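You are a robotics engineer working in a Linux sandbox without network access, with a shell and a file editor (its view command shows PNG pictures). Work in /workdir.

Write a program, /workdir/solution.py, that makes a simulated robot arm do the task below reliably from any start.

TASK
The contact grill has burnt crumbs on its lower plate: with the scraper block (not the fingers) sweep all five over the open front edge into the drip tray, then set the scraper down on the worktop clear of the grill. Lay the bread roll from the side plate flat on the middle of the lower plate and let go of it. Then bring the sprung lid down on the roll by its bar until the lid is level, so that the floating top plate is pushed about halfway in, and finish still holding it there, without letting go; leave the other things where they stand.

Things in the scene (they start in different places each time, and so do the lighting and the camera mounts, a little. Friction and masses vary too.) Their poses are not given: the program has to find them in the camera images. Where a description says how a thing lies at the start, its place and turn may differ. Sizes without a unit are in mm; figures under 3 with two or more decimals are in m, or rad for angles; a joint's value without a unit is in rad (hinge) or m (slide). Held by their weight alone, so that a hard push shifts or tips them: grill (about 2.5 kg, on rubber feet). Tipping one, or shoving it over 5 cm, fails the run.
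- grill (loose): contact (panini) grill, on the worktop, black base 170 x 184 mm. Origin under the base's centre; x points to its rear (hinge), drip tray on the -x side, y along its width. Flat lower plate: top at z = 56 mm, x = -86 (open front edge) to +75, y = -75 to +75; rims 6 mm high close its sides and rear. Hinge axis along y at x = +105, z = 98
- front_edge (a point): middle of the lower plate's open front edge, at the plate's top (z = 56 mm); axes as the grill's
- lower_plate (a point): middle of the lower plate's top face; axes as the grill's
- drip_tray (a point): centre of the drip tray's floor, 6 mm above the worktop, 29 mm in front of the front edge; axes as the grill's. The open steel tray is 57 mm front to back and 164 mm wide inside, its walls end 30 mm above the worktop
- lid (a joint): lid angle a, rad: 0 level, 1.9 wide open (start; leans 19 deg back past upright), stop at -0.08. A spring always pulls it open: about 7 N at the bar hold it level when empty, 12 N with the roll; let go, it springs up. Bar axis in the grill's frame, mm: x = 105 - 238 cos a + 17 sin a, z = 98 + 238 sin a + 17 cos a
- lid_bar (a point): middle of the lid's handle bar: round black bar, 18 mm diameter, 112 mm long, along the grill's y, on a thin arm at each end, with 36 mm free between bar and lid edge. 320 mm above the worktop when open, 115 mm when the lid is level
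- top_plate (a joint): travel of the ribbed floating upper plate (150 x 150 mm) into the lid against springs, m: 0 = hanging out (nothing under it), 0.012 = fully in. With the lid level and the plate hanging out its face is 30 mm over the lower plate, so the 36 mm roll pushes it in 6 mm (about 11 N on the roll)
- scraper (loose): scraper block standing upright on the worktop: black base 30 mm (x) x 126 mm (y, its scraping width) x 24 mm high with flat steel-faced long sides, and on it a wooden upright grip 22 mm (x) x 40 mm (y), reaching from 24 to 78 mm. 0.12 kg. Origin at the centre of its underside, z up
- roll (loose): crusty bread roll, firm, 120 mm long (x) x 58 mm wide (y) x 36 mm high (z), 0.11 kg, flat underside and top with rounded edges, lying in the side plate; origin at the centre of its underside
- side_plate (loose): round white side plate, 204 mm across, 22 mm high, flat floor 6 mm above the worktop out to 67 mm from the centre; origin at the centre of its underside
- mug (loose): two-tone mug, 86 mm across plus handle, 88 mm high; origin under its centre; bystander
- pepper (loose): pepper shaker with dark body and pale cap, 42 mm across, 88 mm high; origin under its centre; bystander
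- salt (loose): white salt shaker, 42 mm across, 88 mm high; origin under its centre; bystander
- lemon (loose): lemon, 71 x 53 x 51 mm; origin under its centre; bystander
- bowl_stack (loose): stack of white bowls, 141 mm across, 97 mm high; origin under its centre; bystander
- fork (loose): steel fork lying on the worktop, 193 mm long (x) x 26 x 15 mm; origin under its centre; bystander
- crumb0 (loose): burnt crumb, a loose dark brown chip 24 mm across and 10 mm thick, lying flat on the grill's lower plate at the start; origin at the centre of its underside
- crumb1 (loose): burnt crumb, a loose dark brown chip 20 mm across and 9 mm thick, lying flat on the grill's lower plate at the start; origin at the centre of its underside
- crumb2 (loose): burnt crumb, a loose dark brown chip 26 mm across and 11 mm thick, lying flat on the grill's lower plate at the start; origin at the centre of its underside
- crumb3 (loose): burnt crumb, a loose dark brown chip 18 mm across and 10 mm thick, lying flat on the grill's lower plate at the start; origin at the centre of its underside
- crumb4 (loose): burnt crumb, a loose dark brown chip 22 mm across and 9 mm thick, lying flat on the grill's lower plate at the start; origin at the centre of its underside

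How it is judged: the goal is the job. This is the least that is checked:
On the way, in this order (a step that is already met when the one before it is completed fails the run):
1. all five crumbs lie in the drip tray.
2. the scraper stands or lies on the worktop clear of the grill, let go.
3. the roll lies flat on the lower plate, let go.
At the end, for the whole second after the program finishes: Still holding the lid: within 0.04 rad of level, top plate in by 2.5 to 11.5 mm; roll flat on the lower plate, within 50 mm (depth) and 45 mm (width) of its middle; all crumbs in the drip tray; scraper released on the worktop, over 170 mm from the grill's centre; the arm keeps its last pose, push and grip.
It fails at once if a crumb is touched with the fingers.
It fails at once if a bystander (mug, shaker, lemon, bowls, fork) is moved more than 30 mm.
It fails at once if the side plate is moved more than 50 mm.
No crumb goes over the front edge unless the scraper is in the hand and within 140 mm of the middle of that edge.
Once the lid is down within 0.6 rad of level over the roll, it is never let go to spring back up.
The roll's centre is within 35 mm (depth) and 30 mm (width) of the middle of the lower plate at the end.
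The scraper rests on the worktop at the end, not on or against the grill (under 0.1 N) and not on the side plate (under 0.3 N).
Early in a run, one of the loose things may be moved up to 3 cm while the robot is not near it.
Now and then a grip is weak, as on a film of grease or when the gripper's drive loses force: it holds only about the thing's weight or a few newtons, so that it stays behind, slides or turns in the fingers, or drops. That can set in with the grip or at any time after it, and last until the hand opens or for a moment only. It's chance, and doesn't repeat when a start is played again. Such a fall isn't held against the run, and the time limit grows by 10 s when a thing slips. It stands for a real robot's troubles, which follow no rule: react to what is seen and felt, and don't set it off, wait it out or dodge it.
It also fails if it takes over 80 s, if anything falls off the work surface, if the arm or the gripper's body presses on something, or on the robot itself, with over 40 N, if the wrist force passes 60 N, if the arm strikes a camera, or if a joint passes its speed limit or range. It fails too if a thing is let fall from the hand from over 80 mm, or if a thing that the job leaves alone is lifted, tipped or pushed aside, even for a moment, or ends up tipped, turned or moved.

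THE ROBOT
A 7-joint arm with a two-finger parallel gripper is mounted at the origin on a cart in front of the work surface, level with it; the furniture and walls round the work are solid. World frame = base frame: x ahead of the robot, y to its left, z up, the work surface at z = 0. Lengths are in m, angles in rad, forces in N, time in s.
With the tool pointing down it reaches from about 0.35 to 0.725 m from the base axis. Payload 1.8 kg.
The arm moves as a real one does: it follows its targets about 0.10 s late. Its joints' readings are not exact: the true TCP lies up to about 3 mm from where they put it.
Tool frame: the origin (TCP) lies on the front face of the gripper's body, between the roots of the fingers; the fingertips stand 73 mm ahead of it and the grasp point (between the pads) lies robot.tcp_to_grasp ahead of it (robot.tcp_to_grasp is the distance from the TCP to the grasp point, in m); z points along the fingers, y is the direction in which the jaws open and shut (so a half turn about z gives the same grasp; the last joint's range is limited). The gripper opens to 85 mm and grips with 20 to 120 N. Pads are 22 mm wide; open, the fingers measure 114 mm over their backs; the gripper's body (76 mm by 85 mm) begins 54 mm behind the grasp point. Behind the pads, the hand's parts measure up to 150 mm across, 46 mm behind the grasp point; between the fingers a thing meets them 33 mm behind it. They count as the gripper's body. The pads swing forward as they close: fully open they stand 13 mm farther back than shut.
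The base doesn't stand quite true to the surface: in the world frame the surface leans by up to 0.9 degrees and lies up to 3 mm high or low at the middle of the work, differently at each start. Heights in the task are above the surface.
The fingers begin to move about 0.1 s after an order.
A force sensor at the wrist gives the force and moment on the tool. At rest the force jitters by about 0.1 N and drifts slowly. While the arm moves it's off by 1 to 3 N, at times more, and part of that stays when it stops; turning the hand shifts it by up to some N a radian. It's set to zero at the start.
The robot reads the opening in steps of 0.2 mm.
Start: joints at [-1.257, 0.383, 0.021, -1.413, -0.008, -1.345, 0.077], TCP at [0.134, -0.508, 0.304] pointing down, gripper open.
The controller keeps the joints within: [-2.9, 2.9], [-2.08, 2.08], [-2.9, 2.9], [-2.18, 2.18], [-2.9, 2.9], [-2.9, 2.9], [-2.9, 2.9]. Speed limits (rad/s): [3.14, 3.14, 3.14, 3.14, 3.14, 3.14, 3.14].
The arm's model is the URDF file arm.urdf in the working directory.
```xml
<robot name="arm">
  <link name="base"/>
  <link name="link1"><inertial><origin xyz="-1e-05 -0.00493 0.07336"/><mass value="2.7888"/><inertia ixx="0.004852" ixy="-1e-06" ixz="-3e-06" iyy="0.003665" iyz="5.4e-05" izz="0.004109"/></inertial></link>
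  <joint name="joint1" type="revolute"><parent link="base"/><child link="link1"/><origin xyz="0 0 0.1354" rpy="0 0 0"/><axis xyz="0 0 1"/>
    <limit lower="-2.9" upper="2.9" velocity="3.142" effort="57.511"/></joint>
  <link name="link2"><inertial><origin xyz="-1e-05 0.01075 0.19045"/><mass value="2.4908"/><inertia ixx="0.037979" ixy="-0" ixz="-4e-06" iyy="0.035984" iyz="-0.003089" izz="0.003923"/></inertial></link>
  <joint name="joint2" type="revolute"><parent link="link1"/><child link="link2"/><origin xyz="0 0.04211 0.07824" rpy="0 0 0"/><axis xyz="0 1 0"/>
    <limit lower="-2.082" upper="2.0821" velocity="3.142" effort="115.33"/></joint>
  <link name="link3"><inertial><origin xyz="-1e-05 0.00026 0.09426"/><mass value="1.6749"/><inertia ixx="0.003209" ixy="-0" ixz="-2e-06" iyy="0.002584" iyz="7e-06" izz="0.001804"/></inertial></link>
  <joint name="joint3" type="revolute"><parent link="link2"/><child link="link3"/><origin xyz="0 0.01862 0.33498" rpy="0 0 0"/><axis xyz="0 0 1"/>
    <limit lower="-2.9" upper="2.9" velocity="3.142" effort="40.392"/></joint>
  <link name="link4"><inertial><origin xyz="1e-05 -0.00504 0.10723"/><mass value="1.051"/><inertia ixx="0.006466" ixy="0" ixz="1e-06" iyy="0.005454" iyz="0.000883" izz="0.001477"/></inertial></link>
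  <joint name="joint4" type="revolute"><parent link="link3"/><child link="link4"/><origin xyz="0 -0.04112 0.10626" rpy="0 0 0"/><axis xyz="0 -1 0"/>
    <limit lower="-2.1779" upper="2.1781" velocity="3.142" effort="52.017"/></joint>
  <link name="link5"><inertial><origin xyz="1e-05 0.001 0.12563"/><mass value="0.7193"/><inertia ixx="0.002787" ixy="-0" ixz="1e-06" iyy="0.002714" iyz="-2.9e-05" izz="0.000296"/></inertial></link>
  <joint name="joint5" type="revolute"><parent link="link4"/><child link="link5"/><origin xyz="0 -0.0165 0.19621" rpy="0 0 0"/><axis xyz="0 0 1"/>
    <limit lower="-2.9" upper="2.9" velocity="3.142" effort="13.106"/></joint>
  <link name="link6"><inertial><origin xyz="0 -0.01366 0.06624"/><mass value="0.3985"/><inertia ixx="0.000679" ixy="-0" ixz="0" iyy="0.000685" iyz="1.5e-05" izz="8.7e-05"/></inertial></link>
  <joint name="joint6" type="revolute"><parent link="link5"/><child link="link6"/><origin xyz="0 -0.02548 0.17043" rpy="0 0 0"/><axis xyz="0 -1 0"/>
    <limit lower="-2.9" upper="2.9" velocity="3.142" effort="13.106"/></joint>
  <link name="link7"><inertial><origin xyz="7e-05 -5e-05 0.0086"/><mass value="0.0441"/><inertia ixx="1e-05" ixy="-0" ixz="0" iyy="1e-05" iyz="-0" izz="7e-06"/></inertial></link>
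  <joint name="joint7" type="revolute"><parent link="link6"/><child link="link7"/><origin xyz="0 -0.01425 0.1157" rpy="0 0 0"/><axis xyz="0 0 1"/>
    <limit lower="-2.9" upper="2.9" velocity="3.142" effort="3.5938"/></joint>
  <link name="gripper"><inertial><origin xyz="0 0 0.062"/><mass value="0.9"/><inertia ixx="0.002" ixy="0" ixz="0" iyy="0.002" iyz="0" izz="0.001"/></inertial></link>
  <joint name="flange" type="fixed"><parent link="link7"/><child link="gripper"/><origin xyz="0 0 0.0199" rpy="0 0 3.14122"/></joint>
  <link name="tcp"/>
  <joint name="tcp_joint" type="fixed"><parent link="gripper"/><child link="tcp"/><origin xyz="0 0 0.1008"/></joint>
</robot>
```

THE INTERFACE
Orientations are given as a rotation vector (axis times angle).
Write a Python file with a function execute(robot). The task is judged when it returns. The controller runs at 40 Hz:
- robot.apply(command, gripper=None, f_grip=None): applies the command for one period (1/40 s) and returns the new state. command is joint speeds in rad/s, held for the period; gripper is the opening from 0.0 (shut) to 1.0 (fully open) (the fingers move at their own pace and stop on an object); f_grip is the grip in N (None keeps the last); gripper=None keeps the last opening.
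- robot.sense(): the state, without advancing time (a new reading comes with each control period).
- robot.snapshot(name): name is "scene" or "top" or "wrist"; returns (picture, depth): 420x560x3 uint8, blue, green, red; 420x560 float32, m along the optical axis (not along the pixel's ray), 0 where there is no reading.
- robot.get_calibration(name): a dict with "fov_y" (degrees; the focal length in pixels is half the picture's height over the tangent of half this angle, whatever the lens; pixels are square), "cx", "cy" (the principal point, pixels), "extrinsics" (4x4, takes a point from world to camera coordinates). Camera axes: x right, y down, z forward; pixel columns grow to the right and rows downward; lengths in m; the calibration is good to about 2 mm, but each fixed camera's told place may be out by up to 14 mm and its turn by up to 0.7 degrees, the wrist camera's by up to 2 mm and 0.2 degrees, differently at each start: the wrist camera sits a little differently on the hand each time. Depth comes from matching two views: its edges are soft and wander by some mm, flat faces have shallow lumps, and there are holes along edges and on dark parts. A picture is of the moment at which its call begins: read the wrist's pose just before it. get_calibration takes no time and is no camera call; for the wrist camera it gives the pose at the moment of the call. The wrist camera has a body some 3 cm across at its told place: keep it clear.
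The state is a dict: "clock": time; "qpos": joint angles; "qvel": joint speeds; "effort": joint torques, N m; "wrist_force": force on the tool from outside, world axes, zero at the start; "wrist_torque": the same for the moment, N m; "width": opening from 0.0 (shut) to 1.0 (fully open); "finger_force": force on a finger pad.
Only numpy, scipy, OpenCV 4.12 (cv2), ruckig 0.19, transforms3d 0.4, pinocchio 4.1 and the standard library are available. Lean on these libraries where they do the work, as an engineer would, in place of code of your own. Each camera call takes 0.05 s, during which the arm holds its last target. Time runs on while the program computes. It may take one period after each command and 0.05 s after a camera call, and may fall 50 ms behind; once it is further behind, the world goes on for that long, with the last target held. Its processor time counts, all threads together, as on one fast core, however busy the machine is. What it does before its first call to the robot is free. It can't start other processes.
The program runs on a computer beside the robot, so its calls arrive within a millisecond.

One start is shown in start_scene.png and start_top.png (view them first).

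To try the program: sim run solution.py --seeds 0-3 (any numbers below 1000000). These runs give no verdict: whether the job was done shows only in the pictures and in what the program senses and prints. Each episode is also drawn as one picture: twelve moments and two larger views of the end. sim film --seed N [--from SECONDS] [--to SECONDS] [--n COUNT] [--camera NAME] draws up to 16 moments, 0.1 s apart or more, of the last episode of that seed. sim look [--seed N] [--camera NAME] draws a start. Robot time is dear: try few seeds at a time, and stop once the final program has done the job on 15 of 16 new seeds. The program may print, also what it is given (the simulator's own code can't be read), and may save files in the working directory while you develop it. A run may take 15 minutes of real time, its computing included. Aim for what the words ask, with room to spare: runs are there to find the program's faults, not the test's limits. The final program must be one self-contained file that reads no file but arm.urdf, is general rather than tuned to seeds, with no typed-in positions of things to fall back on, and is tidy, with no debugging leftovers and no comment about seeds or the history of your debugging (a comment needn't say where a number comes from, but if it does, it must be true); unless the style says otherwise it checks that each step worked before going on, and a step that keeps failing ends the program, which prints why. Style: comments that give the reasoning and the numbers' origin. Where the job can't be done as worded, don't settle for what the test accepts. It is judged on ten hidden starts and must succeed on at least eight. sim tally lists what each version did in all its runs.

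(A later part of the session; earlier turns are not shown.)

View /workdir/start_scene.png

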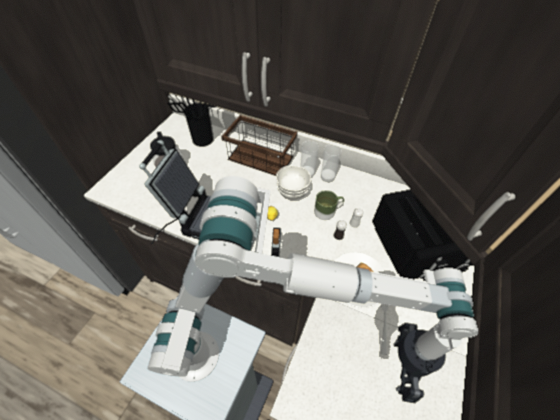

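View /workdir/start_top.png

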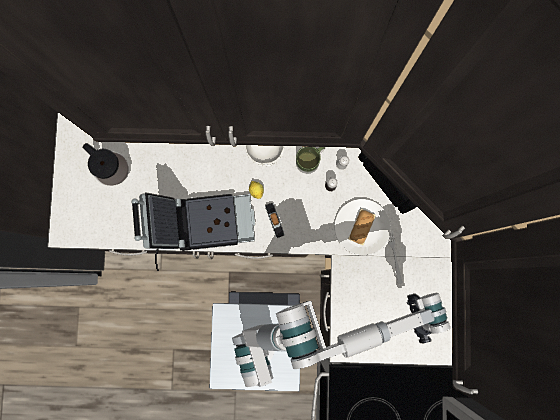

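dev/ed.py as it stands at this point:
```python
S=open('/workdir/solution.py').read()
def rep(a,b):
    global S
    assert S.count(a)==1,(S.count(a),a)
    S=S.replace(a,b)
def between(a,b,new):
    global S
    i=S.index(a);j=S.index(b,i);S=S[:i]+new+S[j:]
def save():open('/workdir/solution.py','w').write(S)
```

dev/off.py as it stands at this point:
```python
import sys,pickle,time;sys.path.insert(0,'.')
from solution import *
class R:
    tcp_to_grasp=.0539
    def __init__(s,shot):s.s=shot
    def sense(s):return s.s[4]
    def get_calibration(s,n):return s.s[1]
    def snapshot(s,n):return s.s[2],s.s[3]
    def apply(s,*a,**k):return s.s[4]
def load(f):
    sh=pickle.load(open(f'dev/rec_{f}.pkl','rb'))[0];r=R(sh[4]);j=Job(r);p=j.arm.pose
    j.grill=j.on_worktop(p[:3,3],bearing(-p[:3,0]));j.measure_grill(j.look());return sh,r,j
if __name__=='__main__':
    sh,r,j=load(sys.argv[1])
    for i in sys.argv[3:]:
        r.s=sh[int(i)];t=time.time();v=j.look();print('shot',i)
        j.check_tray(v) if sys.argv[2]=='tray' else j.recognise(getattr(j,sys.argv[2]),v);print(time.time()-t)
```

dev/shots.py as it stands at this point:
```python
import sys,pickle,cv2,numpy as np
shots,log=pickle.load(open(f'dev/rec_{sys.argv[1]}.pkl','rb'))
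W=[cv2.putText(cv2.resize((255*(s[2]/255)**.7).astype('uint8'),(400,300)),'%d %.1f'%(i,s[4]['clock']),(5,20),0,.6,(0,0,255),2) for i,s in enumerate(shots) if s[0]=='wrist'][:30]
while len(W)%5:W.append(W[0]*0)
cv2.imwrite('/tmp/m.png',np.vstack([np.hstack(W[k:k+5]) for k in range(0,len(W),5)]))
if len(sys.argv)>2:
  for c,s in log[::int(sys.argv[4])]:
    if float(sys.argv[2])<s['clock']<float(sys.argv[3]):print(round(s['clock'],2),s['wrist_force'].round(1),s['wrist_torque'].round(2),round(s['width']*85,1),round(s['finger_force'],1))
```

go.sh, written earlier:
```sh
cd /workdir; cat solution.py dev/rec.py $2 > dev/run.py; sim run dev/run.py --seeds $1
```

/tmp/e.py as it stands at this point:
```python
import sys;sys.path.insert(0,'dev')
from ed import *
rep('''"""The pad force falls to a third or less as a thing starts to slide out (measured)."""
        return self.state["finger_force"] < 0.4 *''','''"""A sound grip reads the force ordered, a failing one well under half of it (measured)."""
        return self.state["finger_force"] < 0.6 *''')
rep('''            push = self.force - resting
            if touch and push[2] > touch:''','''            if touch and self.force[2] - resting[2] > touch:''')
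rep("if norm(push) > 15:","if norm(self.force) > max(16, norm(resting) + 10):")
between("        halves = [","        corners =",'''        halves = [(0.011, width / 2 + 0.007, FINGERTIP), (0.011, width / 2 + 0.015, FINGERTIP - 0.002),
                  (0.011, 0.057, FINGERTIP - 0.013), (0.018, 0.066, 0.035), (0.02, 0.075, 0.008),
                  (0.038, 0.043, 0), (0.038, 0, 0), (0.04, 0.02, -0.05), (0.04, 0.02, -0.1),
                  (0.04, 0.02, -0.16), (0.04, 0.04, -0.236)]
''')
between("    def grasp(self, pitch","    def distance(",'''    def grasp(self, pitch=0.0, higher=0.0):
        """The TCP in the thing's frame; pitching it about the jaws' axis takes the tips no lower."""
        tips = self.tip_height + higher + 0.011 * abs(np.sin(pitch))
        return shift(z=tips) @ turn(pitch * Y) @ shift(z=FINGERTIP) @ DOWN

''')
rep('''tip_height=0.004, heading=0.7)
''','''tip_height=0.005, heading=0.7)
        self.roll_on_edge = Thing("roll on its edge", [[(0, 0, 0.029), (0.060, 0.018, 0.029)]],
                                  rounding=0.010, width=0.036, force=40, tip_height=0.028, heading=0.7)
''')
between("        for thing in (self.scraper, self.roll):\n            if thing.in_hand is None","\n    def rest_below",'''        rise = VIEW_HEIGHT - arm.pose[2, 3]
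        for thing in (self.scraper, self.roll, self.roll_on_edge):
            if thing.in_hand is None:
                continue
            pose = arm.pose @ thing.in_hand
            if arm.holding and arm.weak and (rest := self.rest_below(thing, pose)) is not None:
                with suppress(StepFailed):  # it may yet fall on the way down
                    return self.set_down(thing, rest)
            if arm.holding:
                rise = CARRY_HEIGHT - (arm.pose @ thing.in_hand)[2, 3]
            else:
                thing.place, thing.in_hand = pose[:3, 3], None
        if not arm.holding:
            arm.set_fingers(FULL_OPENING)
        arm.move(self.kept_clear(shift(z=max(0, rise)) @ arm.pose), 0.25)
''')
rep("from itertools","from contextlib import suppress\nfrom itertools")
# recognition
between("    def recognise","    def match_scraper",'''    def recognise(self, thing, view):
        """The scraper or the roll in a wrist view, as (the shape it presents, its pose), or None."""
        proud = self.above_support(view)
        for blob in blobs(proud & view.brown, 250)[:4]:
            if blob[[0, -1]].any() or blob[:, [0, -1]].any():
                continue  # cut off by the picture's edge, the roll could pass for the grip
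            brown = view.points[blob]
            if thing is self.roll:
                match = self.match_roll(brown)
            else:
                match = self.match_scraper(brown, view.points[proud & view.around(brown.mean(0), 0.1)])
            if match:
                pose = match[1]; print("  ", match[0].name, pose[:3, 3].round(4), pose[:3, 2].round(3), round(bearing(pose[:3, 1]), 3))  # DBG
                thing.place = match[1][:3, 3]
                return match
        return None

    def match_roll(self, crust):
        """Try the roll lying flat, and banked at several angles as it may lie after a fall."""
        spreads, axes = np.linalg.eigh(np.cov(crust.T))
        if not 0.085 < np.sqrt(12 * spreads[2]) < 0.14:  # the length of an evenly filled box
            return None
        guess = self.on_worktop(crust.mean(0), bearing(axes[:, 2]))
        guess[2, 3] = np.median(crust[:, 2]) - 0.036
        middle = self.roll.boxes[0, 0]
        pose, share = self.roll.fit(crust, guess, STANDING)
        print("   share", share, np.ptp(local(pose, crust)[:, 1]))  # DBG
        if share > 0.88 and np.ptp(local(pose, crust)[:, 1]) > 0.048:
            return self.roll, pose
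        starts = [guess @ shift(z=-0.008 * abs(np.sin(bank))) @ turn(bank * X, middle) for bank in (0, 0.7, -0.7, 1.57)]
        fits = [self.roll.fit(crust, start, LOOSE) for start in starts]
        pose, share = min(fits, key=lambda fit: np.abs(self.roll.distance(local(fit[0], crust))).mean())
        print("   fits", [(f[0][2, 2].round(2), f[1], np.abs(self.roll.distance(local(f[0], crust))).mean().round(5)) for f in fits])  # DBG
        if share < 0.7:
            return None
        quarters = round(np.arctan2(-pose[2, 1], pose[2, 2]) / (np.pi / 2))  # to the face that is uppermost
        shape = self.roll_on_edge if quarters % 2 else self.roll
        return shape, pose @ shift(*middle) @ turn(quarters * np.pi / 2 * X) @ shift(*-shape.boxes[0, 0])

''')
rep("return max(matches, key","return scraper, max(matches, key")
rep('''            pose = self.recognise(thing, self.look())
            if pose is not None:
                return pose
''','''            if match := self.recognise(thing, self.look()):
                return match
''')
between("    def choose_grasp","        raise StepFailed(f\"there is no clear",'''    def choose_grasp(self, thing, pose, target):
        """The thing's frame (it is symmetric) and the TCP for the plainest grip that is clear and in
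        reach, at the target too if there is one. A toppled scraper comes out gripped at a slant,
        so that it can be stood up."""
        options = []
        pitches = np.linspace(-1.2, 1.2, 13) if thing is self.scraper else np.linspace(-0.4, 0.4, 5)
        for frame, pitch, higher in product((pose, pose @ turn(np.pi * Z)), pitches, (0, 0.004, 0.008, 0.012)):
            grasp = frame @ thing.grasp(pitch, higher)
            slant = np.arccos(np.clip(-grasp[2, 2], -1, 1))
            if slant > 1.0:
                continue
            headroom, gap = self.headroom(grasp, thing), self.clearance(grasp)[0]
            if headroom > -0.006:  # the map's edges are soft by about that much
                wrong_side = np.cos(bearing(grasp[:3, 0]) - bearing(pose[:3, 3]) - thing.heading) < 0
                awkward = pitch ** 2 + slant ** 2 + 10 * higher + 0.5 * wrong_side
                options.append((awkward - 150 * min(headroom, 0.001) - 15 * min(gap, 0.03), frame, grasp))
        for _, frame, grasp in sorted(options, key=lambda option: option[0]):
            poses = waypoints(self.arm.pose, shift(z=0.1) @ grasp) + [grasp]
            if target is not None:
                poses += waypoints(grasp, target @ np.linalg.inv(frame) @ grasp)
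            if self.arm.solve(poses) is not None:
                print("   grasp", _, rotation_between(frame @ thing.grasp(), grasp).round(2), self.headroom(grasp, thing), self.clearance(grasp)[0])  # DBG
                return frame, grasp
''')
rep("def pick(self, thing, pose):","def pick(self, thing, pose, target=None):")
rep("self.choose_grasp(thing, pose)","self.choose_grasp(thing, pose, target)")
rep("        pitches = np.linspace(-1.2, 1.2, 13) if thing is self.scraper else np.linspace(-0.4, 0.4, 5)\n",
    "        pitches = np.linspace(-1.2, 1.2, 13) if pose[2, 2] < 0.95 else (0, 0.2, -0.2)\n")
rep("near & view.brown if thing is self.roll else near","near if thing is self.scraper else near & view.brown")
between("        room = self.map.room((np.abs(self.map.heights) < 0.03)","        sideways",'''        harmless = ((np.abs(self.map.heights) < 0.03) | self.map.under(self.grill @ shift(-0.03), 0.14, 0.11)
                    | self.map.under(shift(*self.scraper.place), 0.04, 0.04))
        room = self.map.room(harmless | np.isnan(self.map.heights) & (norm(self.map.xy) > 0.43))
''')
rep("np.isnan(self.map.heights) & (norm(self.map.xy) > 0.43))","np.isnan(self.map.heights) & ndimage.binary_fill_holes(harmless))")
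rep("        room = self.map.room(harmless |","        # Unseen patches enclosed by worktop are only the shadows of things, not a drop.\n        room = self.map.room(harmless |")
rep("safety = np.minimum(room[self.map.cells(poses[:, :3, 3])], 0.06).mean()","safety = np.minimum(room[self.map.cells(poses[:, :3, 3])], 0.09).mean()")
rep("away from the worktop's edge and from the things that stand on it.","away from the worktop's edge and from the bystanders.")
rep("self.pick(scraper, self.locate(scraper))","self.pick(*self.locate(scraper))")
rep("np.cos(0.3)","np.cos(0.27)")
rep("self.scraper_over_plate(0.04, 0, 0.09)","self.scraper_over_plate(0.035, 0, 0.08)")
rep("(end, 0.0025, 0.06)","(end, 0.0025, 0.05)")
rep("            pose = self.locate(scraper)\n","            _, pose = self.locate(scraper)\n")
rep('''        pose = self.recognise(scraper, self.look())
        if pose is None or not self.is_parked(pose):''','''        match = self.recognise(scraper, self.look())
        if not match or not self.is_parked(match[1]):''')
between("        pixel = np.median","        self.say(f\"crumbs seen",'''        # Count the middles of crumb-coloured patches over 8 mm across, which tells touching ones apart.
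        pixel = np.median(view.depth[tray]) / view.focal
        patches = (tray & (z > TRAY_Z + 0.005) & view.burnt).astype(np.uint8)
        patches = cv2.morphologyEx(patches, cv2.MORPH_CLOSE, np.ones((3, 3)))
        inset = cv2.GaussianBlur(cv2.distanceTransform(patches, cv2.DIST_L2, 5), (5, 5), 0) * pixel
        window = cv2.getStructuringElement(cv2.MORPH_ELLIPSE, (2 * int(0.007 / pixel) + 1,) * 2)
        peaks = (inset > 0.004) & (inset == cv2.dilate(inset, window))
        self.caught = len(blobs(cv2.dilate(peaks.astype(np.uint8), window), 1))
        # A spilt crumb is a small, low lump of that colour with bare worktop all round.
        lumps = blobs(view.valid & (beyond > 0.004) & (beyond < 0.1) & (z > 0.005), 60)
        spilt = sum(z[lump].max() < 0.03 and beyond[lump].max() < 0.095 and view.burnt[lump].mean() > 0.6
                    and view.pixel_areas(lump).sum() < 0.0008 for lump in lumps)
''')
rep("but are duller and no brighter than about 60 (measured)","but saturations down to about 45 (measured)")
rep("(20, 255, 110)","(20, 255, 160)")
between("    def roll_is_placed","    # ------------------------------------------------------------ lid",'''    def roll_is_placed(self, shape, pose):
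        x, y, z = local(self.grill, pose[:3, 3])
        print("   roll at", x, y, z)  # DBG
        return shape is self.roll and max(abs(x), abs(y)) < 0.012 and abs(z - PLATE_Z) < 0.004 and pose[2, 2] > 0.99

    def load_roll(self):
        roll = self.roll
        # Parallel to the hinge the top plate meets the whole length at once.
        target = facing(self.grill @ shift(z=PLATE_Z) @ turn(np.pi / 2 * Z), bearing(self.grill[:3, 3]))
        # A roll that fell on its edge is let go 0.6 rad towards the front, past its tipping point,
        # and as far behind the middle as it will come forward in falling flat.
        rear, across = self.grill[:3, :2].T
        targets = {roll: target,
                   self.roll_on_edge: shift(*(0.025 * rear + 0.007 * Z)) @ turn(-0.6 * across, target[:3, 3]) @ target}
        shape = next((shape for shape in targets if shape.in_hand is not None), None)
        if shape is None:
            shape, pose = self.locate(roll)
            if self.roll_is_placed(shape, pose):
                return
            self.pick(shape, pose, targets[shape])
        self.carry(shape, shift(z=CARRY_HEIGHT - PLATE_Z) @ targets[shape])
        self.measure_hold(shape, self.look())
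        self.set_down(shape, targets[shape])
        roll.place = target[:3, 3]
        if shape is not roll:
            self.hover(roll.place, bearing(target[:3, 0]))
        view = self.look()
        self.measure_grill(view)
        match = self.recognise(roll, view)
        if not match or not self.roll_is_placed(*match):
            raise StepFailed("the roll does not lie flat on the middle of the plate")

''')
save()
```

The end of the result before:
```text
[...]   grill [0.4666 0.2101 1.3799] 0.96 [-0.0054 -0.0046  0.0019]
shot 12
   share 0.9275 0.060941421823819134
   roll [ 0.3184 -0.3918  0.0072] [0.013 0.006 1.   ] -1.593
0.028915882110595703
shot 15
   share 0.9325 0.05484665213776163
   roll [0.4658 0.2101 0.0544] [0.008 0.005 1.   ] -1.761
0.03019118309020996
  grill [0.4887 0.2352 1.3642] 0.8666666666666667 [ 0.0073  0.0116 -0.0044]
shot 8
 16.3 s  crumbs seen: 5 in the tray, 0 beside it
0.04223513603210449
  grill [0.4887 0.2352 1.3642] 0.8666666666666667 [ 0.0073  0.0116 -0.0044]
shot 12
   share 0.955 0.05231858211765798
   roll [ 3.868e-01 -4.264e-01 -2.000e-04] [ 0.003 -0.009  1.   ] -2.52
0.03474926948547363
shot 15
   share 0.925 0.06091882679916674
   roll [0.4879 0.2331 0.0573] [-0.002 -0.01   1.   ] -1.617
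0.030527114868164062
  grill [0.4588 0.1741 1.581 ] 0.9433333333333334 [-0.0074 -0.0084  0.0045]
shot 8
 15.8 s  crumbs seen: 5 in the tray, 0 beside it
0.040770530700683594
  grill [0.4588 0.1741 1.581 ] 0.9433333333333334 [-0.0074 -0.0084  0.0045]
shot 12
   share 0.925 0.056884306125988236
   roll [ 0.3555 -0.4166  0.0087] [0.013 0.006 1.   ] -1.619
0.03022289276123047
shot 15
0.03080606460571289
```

```bash
cd /workdir; cat > /tmp/e.py <<'E'
import sys;sys.path.insert(0,'dev')
from ed import *
between("        starts = [guess @ shift(z=-0.008","    def match_scraper",'''        seen, matches = cKDTree(crust), []
        for bank in (0, 0.7, -0.7, 1.3, -1.3):
            pose, share = self.roll.fit(crust, guess @ shift(z=-0.008 * abs(bank)) @ turn(bank * X, middle), LOOSE)
            quarters = round(np.arctan2(-pose[2, 1], pose[2, 2]) / (np.pi / 2))  # to the face that is uppermost
            shape = self.roll_on_edge if quarters % 2 else self.roll
            centre, half = shape.boxes[0]
            pose = pose @ shift(*middle) @ turn(quarters * np.pi / 2 * X) @ shift(*-centre)
            # A narrow side also fits part of a broad one, so ask that the whole upper face be seen.
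            face = centre + half * list(product((-0.6, 0, 0.6), (-0.7, 0, 0.7), (1,)))
            if share > 0.7:
                matches.append((seen.query(transform(pose, face))[0].mean() - 0.01 * share, (shape, pose)))
        return min(matches, key=lambda match: match[0])[1] if matches else None

''')
save()
E
python3 /tmp/e.py;python3 dev/off.py 22975 roll 18 19 20
cat > dev/d2.py <<'E'

# fault injection: tip the scraper and the roll over on the worktop after the first pick of each
_pick=Job.pick;_done=set()
def _p(self,thing,pose,target=None):
    _pick(self,thing,pose,target)
    if thing.name in _done or 'edge' in thing.name:return
    _done.add(thing.name);h=np.linalg.inv(thing.in_hand);a=self.arm
    if thing is self.scraper:
        P=shift(z=.014)@thing.origin@turn((.9 if self.grill[1,3]>.19 else -.9)*Y)
    else:
        P=shift(z=.03)@self.on_worktop(transform(self.grill,np.array([-.215,.02,0])),0)@turn(1.0*X)
    a.move(shift(z=.11)@P@h,.3);a.move(P@h,.15,touch=6);a.set_fingers(.07);a.wait(.2)
    raise StepFailed('INJECTED')
Job.pick=_p
E
bash dev/go.sh 3,16 dev/d2.py
```

```text
  grill [0.506  0.1485 1.3786] 0.8233333333333334 [ 0.0142 -0.0007 -0.0031]
shot 18
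   share 0.9675 0.03268182632845604
   roll on its edge [ 0.3604 -0.2898  0.0004] [-0.091 -0.24   0.967] -1.873
0.14843130111694336
shot 19
   share 0.83 0.060041267183182964
   roll on its edge [ 3.556e-01 -3.064e-01  1.000e-04] [-0.083 -0.241  0.967] -1.851
0.16790080070495605
shot 20
   share 0.825 0.034823320376490205
   roll on its edge [ 0.3564 -0.3096  0.0007] [-0.058 -0.299  0.953] -1.717
0.15521740913391113
seed 3: ran (71.56 s, 0.11 s of it while the program computed)
  peaks (forces smoothed over 0.04 s; joint_speed as a share of its limit): {'wrist_N': 13.39, 'joint_speed': 0.6}
  printed:
      grill [0.4542 0.2076 1.7005] 0.8433333333333334 [ 0.0181  0.0027 -0.0103]
      4.5 s  survey: done
       match 4 0.96 1.0 0.12154779648602285
       scraper [ 0.4702 -0.1184 -0.0028] [-0.016 -0.002  1.   ] -2.716
       grasp -0.5997551999859372 [ 0.  0. -0.] 0.0379060244666075 0.11567247469592748
       hold [-1.000e-04 -0.000e+00  1.113e-01] [0.    0.017 0.   ] 0.95
     11.8 s  sweep crumbs: INJECTED
       match 4 0.6525 0.7799067840497151 0.05361724376050976
       match 6 0.985 1.0 0.12146400740884564
       match 6 0.9825 1.0 0.12123822776079658
       match 6 0.98 0.9994821336095288 0.1212541961263223
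       match 6 0.975 0.9994821336095288 0.12147764164094449
       scraper [ 0.477  -0.1365  0.0151] [ 0.409 -0.908 -0.095] 0.422
       grasp 1.1912555386966561 [-1.09 -0.49 -0.02] 0.0006379202705210814 0.05576249667225883
       hold [-0.0576 -0.      0.1004] [-0.     0.008  0.   ] 0.9425
       park -0.037176199335125025 [ 0.47 -0.14] -1.541866952110996
       hold [-0.0579 -0.      0.0997] [-0.    -0.008  0.   ] 0.925
       park -0.03752613573055973 [ 0.46 -0.1 ] -1.5418735935293717
       touch True 0.0010977560844392248
     25.1 s  sweep crumbs: the scraper was stood down, to be gripped afresh
       match 4 0.95 0.9989764585465711 0.1225852101379647
       scraper [ 0.4625 -0.1011 -0.0029] [-0.016 -0.002  1.   ] -3.107
       grasp -0.5997465569370641 [ 0. -0. -0.] 0.037847949648539714 0.12426564392837536
       hold [ 0.0005 -0.      0.1114] [-0.     0.019  0.   ] 0.97
       hold [ 0.0004 -0.      0.1115] [-0.    -0.001  0.   ] 0.9275
      grill [0.4541 0.2075 1.7063] 0.8066666666666666 [ 0.0174  0.0027 -0.0098]
       crumbs [[-0.028, 0.007, 0.066], [-0.053, -0.013, 0.065], [-0.063, 0.029, 0.065], [0.003, 0.036, 0.064], [0.003, -0.034, 0.065]] 0.056190744
     37.5 s  crumbs seen: 5 in the tray, 0 beside it
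       hold [ 0.0005 -0.      0.1116] [-0.     0.001  0.   ] 0.9225
      grill [0.4539 0.2073 1.7038] 0.86 [ 0.0184  0.0027 -0.0104]
       crumbs [] 0.05629226
     38.6 s  sweep crumbs: done
       park -0.038855655353868326 [ 0.46 -0.12] -1.5366411056054132
       hold [ 0.0004 -0.      0.1116] [-0.    -0.003  0.   ] 0.9575
       park -0.03999999910593033 [ 0.46 -0.12] -1.5366605007914407
       touch True -0.0001374419164651003
       match 4 0.9575 1.0 0.12236495112541615
       scraper [ 0.4638 -0.1212 -0.0029] [-0.016 -0.001  1.   ] -3.103
       parked? 0 0.011963603747847724
     44.0 s  park scraper: done
       share 0.965 0.05540522365689329
       roll [ 0.4394 -0.3083  0.0019] [-0.012 -0.001  1.   ] -2.212
       roll at -0.5090872931789218 0.08274745519237235 0.005057244257292073
       grasp -0.5998451163967577 [ 0. -0. -0.] 0.003958630555240894 0.09022116823225745
       hold [-0.0001  0.      0.0777] [-0.    -0.011 -0.   ] 0.92
     51.8 s  load roll: INJECTED
       share 0.935 0.05466355710019974
       roll [ 0.4764  0.0036 -0.003 ] [-0.014 -0.001  1.   ] -1.718
       roll at -0.20482442078882937 0.004803273166257206 -0.0013566394289902795
       grasp 0.09345411619694777 [ 0. -0. -0.] -0.002821685804863104 0.11723725496349446
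       hold [-0.0077  0.      0.0904] [ 0.    -0.017  0.   ] 0.9125
       hold [-0.0073  0.      0.0904] [0.    0.004 0.   ] 0.9225
       touch True 5.002476087412333e-05
      grill [0.4594 0.2081 1.698 ] 0.8501742160278746 [ 0.0157  0.0023 -0.0092]
       share 0.94 0.05541277141625132
       roll [0.4532 0.2027 0.0541] [-0.016 -0.002  1.   ] -1.436
       roll at -0.004548681434433753 0.0059141088682796985 0.05564902655294455
     62.3 s  load roll: done
       style (0, 0, 0.26, 0.7) 0.060804535780346274
       bar [0.0917 0.2197] 3080 0.00034738226139718713
       bar [-0.2391  0.0175] 1896 0.0003162490408182292
     70.2 s  lid +0.002 rad from level, held down with 13 N
        [ 0.00160878 -0.00234174  0.00284246] [-2.30239646  0.13785759 12.78533597] 0.01675714285714286 31.34471207857132
     70.2 s  close lid: done
    dev/rec_42334.pkl
seed 16: ran (83.27 s, 0.29 s of it while the program computed)
  peaks (forces smoothed over 0.04 s; joint_speed as a share of its limit): {'wrist_N': 13.78, 'joint_speed': 0.55}
  printed:
      grill [0.4896 0.1954 1.4729] 0.8266666666666667 [-0.0012 -0.008   0.004 ]
      4.5 s  survey: done
       match 4 0.9625 0.9914285714285714 0.12144589283569394
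       scraper [ 0.4586 -0.1063  0.0037] [0.004 0.009 1.   ] 0.113
       grasp -0.5998966116633639 [-0. -0. -0.] 0.03780599578547512 0.12673350439242398
      8.3 s  sweep crumbs: the grip has gone weak
       touch False -0.0028054665331191664
       match 4 0.9575 0.996265172735761 0.12145942869131271
       scraper [ 0.4616 -0.1051  0.0036] [0.004 0.009 1.   ] 0.119
       grasp -0.5998961239877505 [-0.  0.  0.] 0.03779730182137378 0.1238647741384016
       hold [-0.0006  0.      0.1119] [-0.    0.02 -0.  ] 0.95
     17.6 s  sweep crumbs: INJECTED
       match 4 0.62 0.7735 0.053731862537844816
       match 6 0.9975 1.0 0.12297453130033861
       match 6 0.995 1.0 0.12293110783588052
       match 6 0.9925 1.0 0.12302179139386384
       match 6 0.9925 1.0 0.12302163105277954
       scraper [ 0.4649 -0.1227  0.022 ] [ 0.065 -0.994 -0.089] 0.066
       grasp 0.8353140476661509 [-1.   -0.07  0.01] 0.006295765313898721 0.0838583388983821
     23.0 s  sweep crumbs: the grip has gone weak
       touch False -0.002330754013303779
       match 4 0.63 0.7682672233820459 0.053905064166892794
       match 6 0.99 0.9968684759916493 0.12150578288521635
       match 6 0.995 1.0 0.12150293505783044
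       match 6 0.99 0.9963465553235908 0.12150787555743117
       match 6 0.995 1.0 0.12150181413306052
       scraper [ 0.4638 -0.1243  0.0217] [ 0.056 -0.995 -0.086] 0.057
       grasp 0.8321125934693796 [-1.   -0.06  0.01] 0.005061294707773907 0.08474378519477788
       hold [-0.0392 -0.      0.1009] [0.    0.002 0.   ] 0.97
       park -0.03965762990095993 [ 0.46 -0.12] -1.5137345809219522
       hold [-0.0395 -0.      0.1008] [ 0.    -0.001  0.   ] 0.96
       park -0.03759999910593033 [ 0.46 -0.16] -1.513770240606391
       touch True -0.0009613844965933316
     36.4 s  sweep crumbs: the scraper was stood down, to be gripped afresh
       match 4 0.975 1.0 0.12242245764242585
       scraper [ 0.4605 -0.1633  0.0039] [0.004 0.01  1.   ] -3.085
       grasp -0.5998925719755904 [ 0. -0.  0.] 0.03773947905969251 0.12870746364603353
       hold [-0.0006  0.      0.1119] [-0.     0.018  0.   ] 0.9625
       hold [-0.0008  0.      0.1119] [-0.    -0.005  0.   ] 0.9275
      grill [0.49   0.1956 1.4808] 0.79 [-0.0009 -0.0083  0.004 ]
       crumbs [[-0.021, 0.009, 0.066], [-0.069, -0.017, 0.065], [0.005, 0.036, 0.065], [-0.043, 0.022, 0.065], [-0.001, -0.043, 0.065]] 0.056291178
     48.7 s  crumbs seen: 3 in the tray, 0 beside it
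       hold [-0.0008  0.      0.112 ] [-0.    -0.001  0.   ] 0.94
      grill [0.4901 0.1956 1.4728] 0.79 [-0.001  -0.0082  0.0041]
       crumbs [] 0.056155313
     49.7 s  sweep crumbs: done
       park -0.03899679230922852 [ 0.46 -0.18] -1.5137866313961073
       hold [-0.0005  0.      0.1119] [-0.     0.008  0.   ] 0.95
       park -0.03999999910593033 [ 0.46 -0.18] -1.513792463260599
       touch True -0.00033039878473904716
       match 4 0.965 0.9972196478220574 0.1213689126698512
       scraper [ 0.4633 -0.1792  0.004 ] [0.004 0.009 1.   ] -3.086
       parked? 0 0.011699566107652274
     55.3 s  park scraper: done
       share 0.9325 0.05295294508542109
       roll [ 0.4427 -0.3748  0.0113] [0.005 0.011 1.   ] -1.022
       roll at -0.5723385957364817 -0.008629216974954506 0.004569501513350111
       grasp -0.5998505607653256 [ 0. -0. -0.] 0.003625683533213648 0.05525655645486208
       hold [ 0.0008 -0.      0.0797] [ 0.    -0.015  0.   ] 0.95
     63.4 s  load roll: INJECTED
       share 0.9375 0.05300159093446877
       roll [ 0.4626 -0.0167  0.0024] [0.002 0.012 1.   ] -1.612
       roll at -0.21396999166237543 0.006618646355007017 -0.0013596766236345864
       grasp 0.03339000027105965 [-0.  0. -0.] -0.002421638424525044 0.13462335263562927
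       hold [-0.0107 -0.      0.0909] [-0.    -0.019 -0.   ] 0.9325
       hold [-0.0109 -0.      0.0909] [-0.     0.001  0.   ] 0.915
       touch True -0.0003803149962296748
      grill [0.4943 0.1937 1.4791] 0.8625429553264605 [-0.0019 -0.0106  0.005 ]
       share 0.9325 0.053684460235135234
       roll [0.4894 0.192  0.0574] [0.002 0.011 1.   ] -1.677
       roll at -0.0027301603940965862 0.004788762910925434 0.05539035733897955
     73.9 s  load roll: done
       style (0.15, 0.15, 0.26, 0.7) 0.04717984660148455
       bar [0.0913 0.22  ] 3383 0.0003931094011728293
       bar [-0.2396  0.0182] 2068 0.0003810413058195272
     81.8 s  lid +0.005 rad from level, held down with 13 N
        [-0.00349721 -0.0031974   0.00388224] [-4.76519402 -0.34614274 12.91488579] 0.01675714285714286 30.77641189098358
     81.8 s  close lid: done
    dev/rec_9563.pkl
seed 3 drawn, picture: /workdir/pics/film_12_3.png
seed 16 drawn, picture: /workdir/pics/film_12_16.png
2 run
```

```bash
cd /workdir; python3 dev/shots.py 9563; python3 - <<'E'
import pickle,cv2,numpy as np
s,l=pickle.load(open('dev/rec_9563.pkl','rb'))
x=[a for a in s if abs(a[4]['clock']-48.7)<.2][0]
d=cv2.applyColorMap(np.clip((x[3]-.25)/.08*255,0,255).astype('uint8'),cv2.COLORMAP_TURBO)
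cv2.imwrite('/tmp/m2.png',cv2.resize(np.vstack([x[2][100:220,190:420],d[100:220,190:420]]),None,fx=4,fy=4))
E
```

View /tmp/m2.png

View /tmp/m.png

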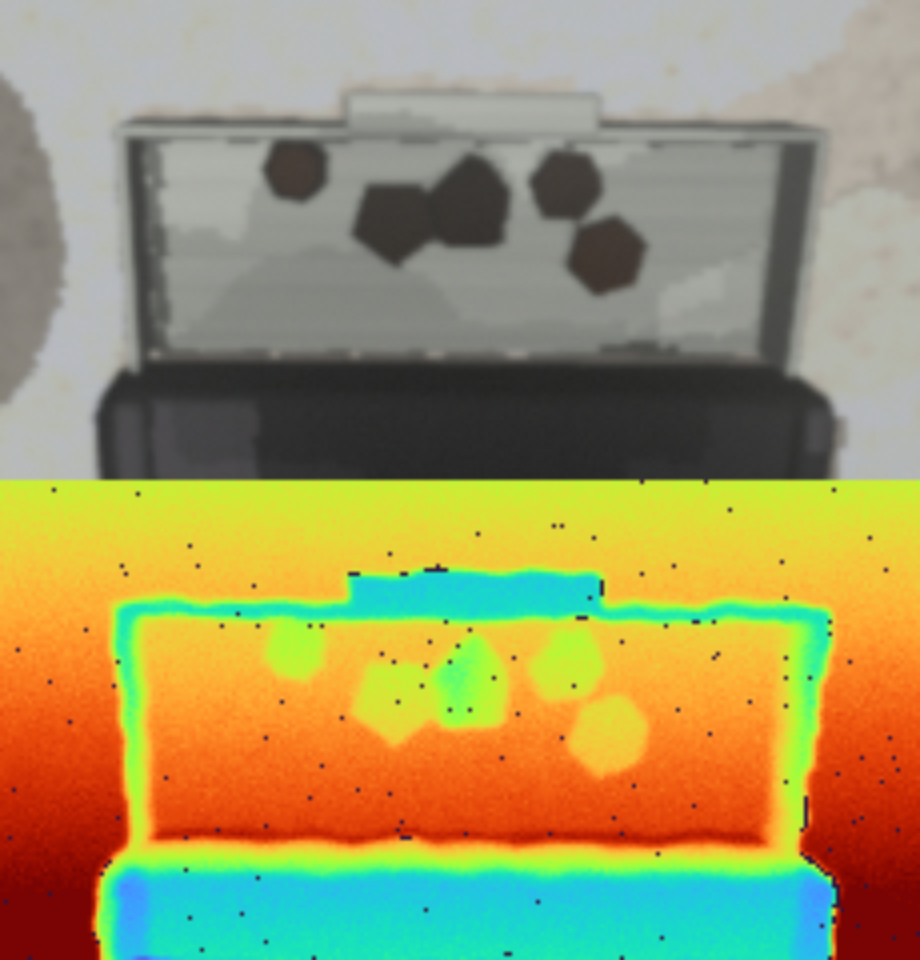

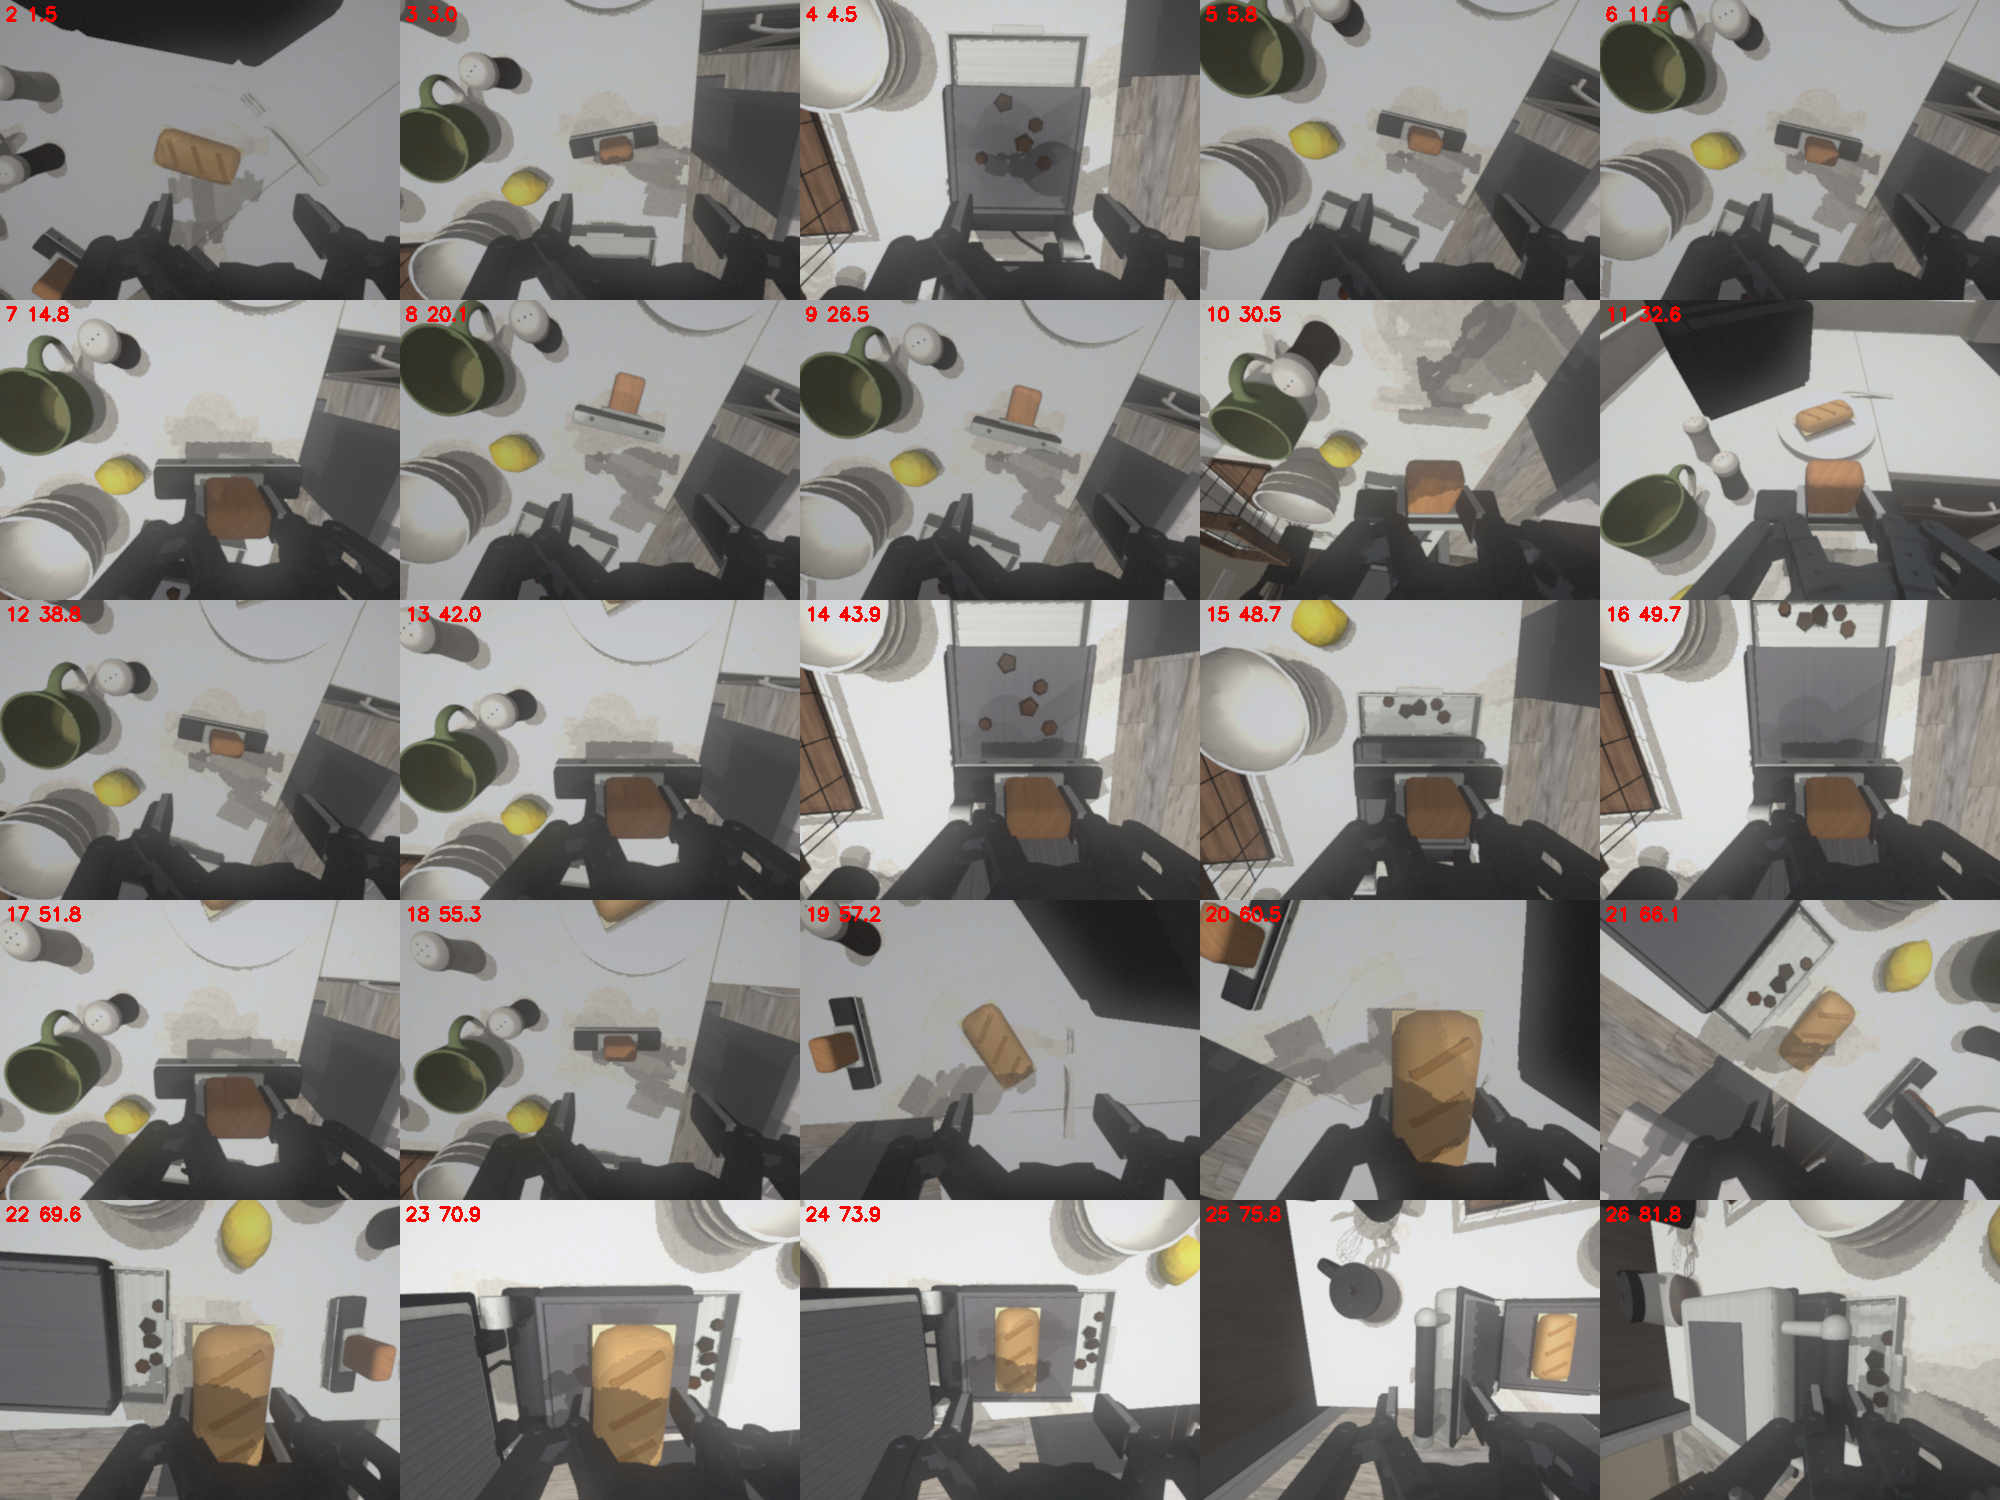

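```bash
cd /workdir; for s in $(seq 0 47); do sim look --seed $s --camera wrist | cut -d' ' -f2; done > /tmp/w.txt; python3 - <<'E'
import cv2,numpy as np,pickle,glob
W=open('/tmp/w.txt').read().split()
for s in range(48):
    im=cv2.imread(f'pics/look_{s+1 if s<8 else s+3}.png')[150:285,255:420];h=cv2.cvtColor(im,cv2.COLOR_BGR2HSV);h[98:,:82]=0
    o=[]
    for t in(65,85,105):
        n,l,st,_=cv2.connectedComponentsWithStats(cv2.inRange(h,(6,t,25),(21,255,255)));o.append(sorted(st[1:,4].tolist())[::-1][:3])
    h=cv2.cvtColor(cv2.imread(W[s])[:300,:200],cv2.COLOR_BGR2HSV);w=[]
    for t in(65,85,105):
        n,l,st,_=cv2.connectedComponentsWithStats(cv2.inRange(h,(6,t,25),(21,255,255)));w.append(max(st[1:,4].tolist()+[0]))
    print(s,o,w,np.median(h[:100,100:,1]))
E
```

```text
0 [[531, 73, 32], [511, 71, 18], [498, 69, 4]] [4268, 4133, 3962] 17.0
1 [[532, 71, 28], [521, 70, 10], [507, 66, 9]] [4619, 4468, 4297] 39.0
2 [[512, 70, 8], [502, 70, 2], [485, 69, 2]] [2898, 2826, 2691] 25.0
3 [[515, 70, 3], [501, 68, 2], [453, 67, 1]] [3857, 3755, 3589] 24.0
4 [[405, 79, 13], [394, 79, 13], [381, 77, 7]] [3953, 3875, 3780] 15.0
5 [[361, 71, 11], [352, 68, 8], [338, 67, 2]] [1665, 1632, 1599] 14.0
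6 [[421, 64, 16], [406, 58, 13], [301, 56]] [4083, 3997, 3916] 4.0
7 [[512, 68, 9], [499, 67, 2], [490, 66, 2]] [3921, 3845, 3726] 8.0
8 [[364, 68, 29], [358, 66, 3], [343, 65, 3]] [2892, 2815, 2759] 9.0
9 [[484, 74, 7], [470, 73, 2], [455, 72, 1]] [4273, 4066, 3702] 8.0
10 [[506, 69, 6], [490, 68, 4], [468, 68, 2]] [4129, 4017, 3845] 36.0
11 [[534, 84, 25], [524, 82, 16], [507, 78, 1]] [4376, 4252, 4079] 26.0
12 [[506, 73, 4], [493, 69, 2], [466, 67, 2]] [4286, 4209, 4103] 9.0
13 [[513, 67, 1], [496, 63], [390, 58]] [3612, 3455, 3262] 18.0
14 [[548, 82, 14], [536, 79, 13], [513, 77, 4]] [4023, 3885, 3688] 29.0
15 [[345, 63, 1], [326, 58, 1], [234, 56, 4]] [4539, 4385, 4164] 10.0
16 [[492, 69, 5], [483, 67, 1], [462, 67, 1]] [3744, 3694, 3585] 8.0
17 [[518, 74, 3], [502, 66, 2], [483, 59, 2]] [4130, 4045, 3912] 36.0
18 [[524, 80, 4], [506, 79, 4], [494, 75, 2]] [4464, 4340, 4155] 34.0
19 [[501, 79, 9], [496, 75, 4], [486, 69]] [4467, 4283, 4004] 25.0
20 [[512, 70, 3], [432, 69, 2], [247, 67, 1]] [4355, 4222, 4048] 25.0
21 [[498, 73, 12], [492, 58, 4], [482, 53, 1]] [4477, 4371, 4220] 18.0
22 [[410, 71, 29], [401, 67, 17], [391, 65, 10]] [3623, 3556, 3460] 11.0
23 [[522, 75, 66], [511, 70, 9], [490, 69, 1]] [3638, 3547, 3429] 42.0
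24 [[343, 64, 3], [324, 61, 1], [197, 59, 16]] [3863, 3792, 3695] 7.0
25 [[526, 80, 4], [495, 72, 1], [451, 55]] [4512, 4377, 4204] 30.0
26 [[487, 70, 10], [478, 65, 2], [403, 63]] [3752, 3618, 3493] 16.0
27 [[498, 71, 9], [487, 69, 1], [478, 65, 1]] [4101, 3965, 3835] 16.0
28 [[507, 70, 3], [490, 68, 2], [482, 64, 2]] [2438, 2331, 2223] 11.0
29 [[508, 73, 43], [507, 72, 34], [503, 68, 15]] [4540, 4405, 4225] 32.0
30 [[524, 73, 3], [511, 68, 2], [477, 62, 1]] [4241, 4105, 3986] 13.0
31 [[423, 68, 5], [412, 65, 1], [393, 63, 1]] [3914, 3839, 3741] 21.0
32 [[361, 68, 3], [352, 66, 2], [339, 63, 1]] [1195, 1167, 1099] 4.0
33 [[510, 72, 30], [501, 71, 29], [492, 66, 8]] [3712, 3628, 3520] 6.0
34 [[483, 70, 1], [471, 62, 1], [339, 56, 1]] [3887, 3811, 3718] 18.0
35 [[492, 72, 1], [488, 61], [430, 56]] [4156, 4054, 3901] 28.0
36 [[489, 67, 22], [482, 62, 11], [455, 56, 1]] [4375, 4137, 3722] 9.0
37 [[503, 74, 14], [488, 69, 14], [474, 67, 9]] [4118, 4036, 3953] 6.0
38 [[505, 69, 50], [486, 63, 11], [423, 60]] [3861, 3708, 3537] 7.0
39 [[492, 71, 5], [479, 69, 2], [462, 67, 1]] [3934, 3836, 3718] 7.0
40 [[516, 71, 8], [497, 68, 2], [437, 58]] [4111, 3987, 3814] 24.0
41 [[522, 78, 2], [513, 75, 1], [468, 71, 1]] [4294, 4182, 3981] 23.0
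42 [[415, 62, 5], [403, 58], [261, 56]] [4064, 3898, 3637] 11.0
43 [[447, 155, 76], [438, 74, 17], [429, 71, 12]] [4228, 4130, 4038] 23.0
44 [[532, 74, 27], [508, 73, 13], [492, 69, 13]] [3714, 3628, 3470] 32.0
45 [[522, 73, 29], [512, 70, 14], [502, 67, 11]] [4050, 3913, 3741] 28.0
46 [[516, 79, 20], [502, 73, 20], [490, 68, 20]] [3655, 3582, 3501] 6.0
47 [[509, 70, 7], [507, 68, 1], [500, 67, 1]] [3698, 3562, 3421] 12.0
```

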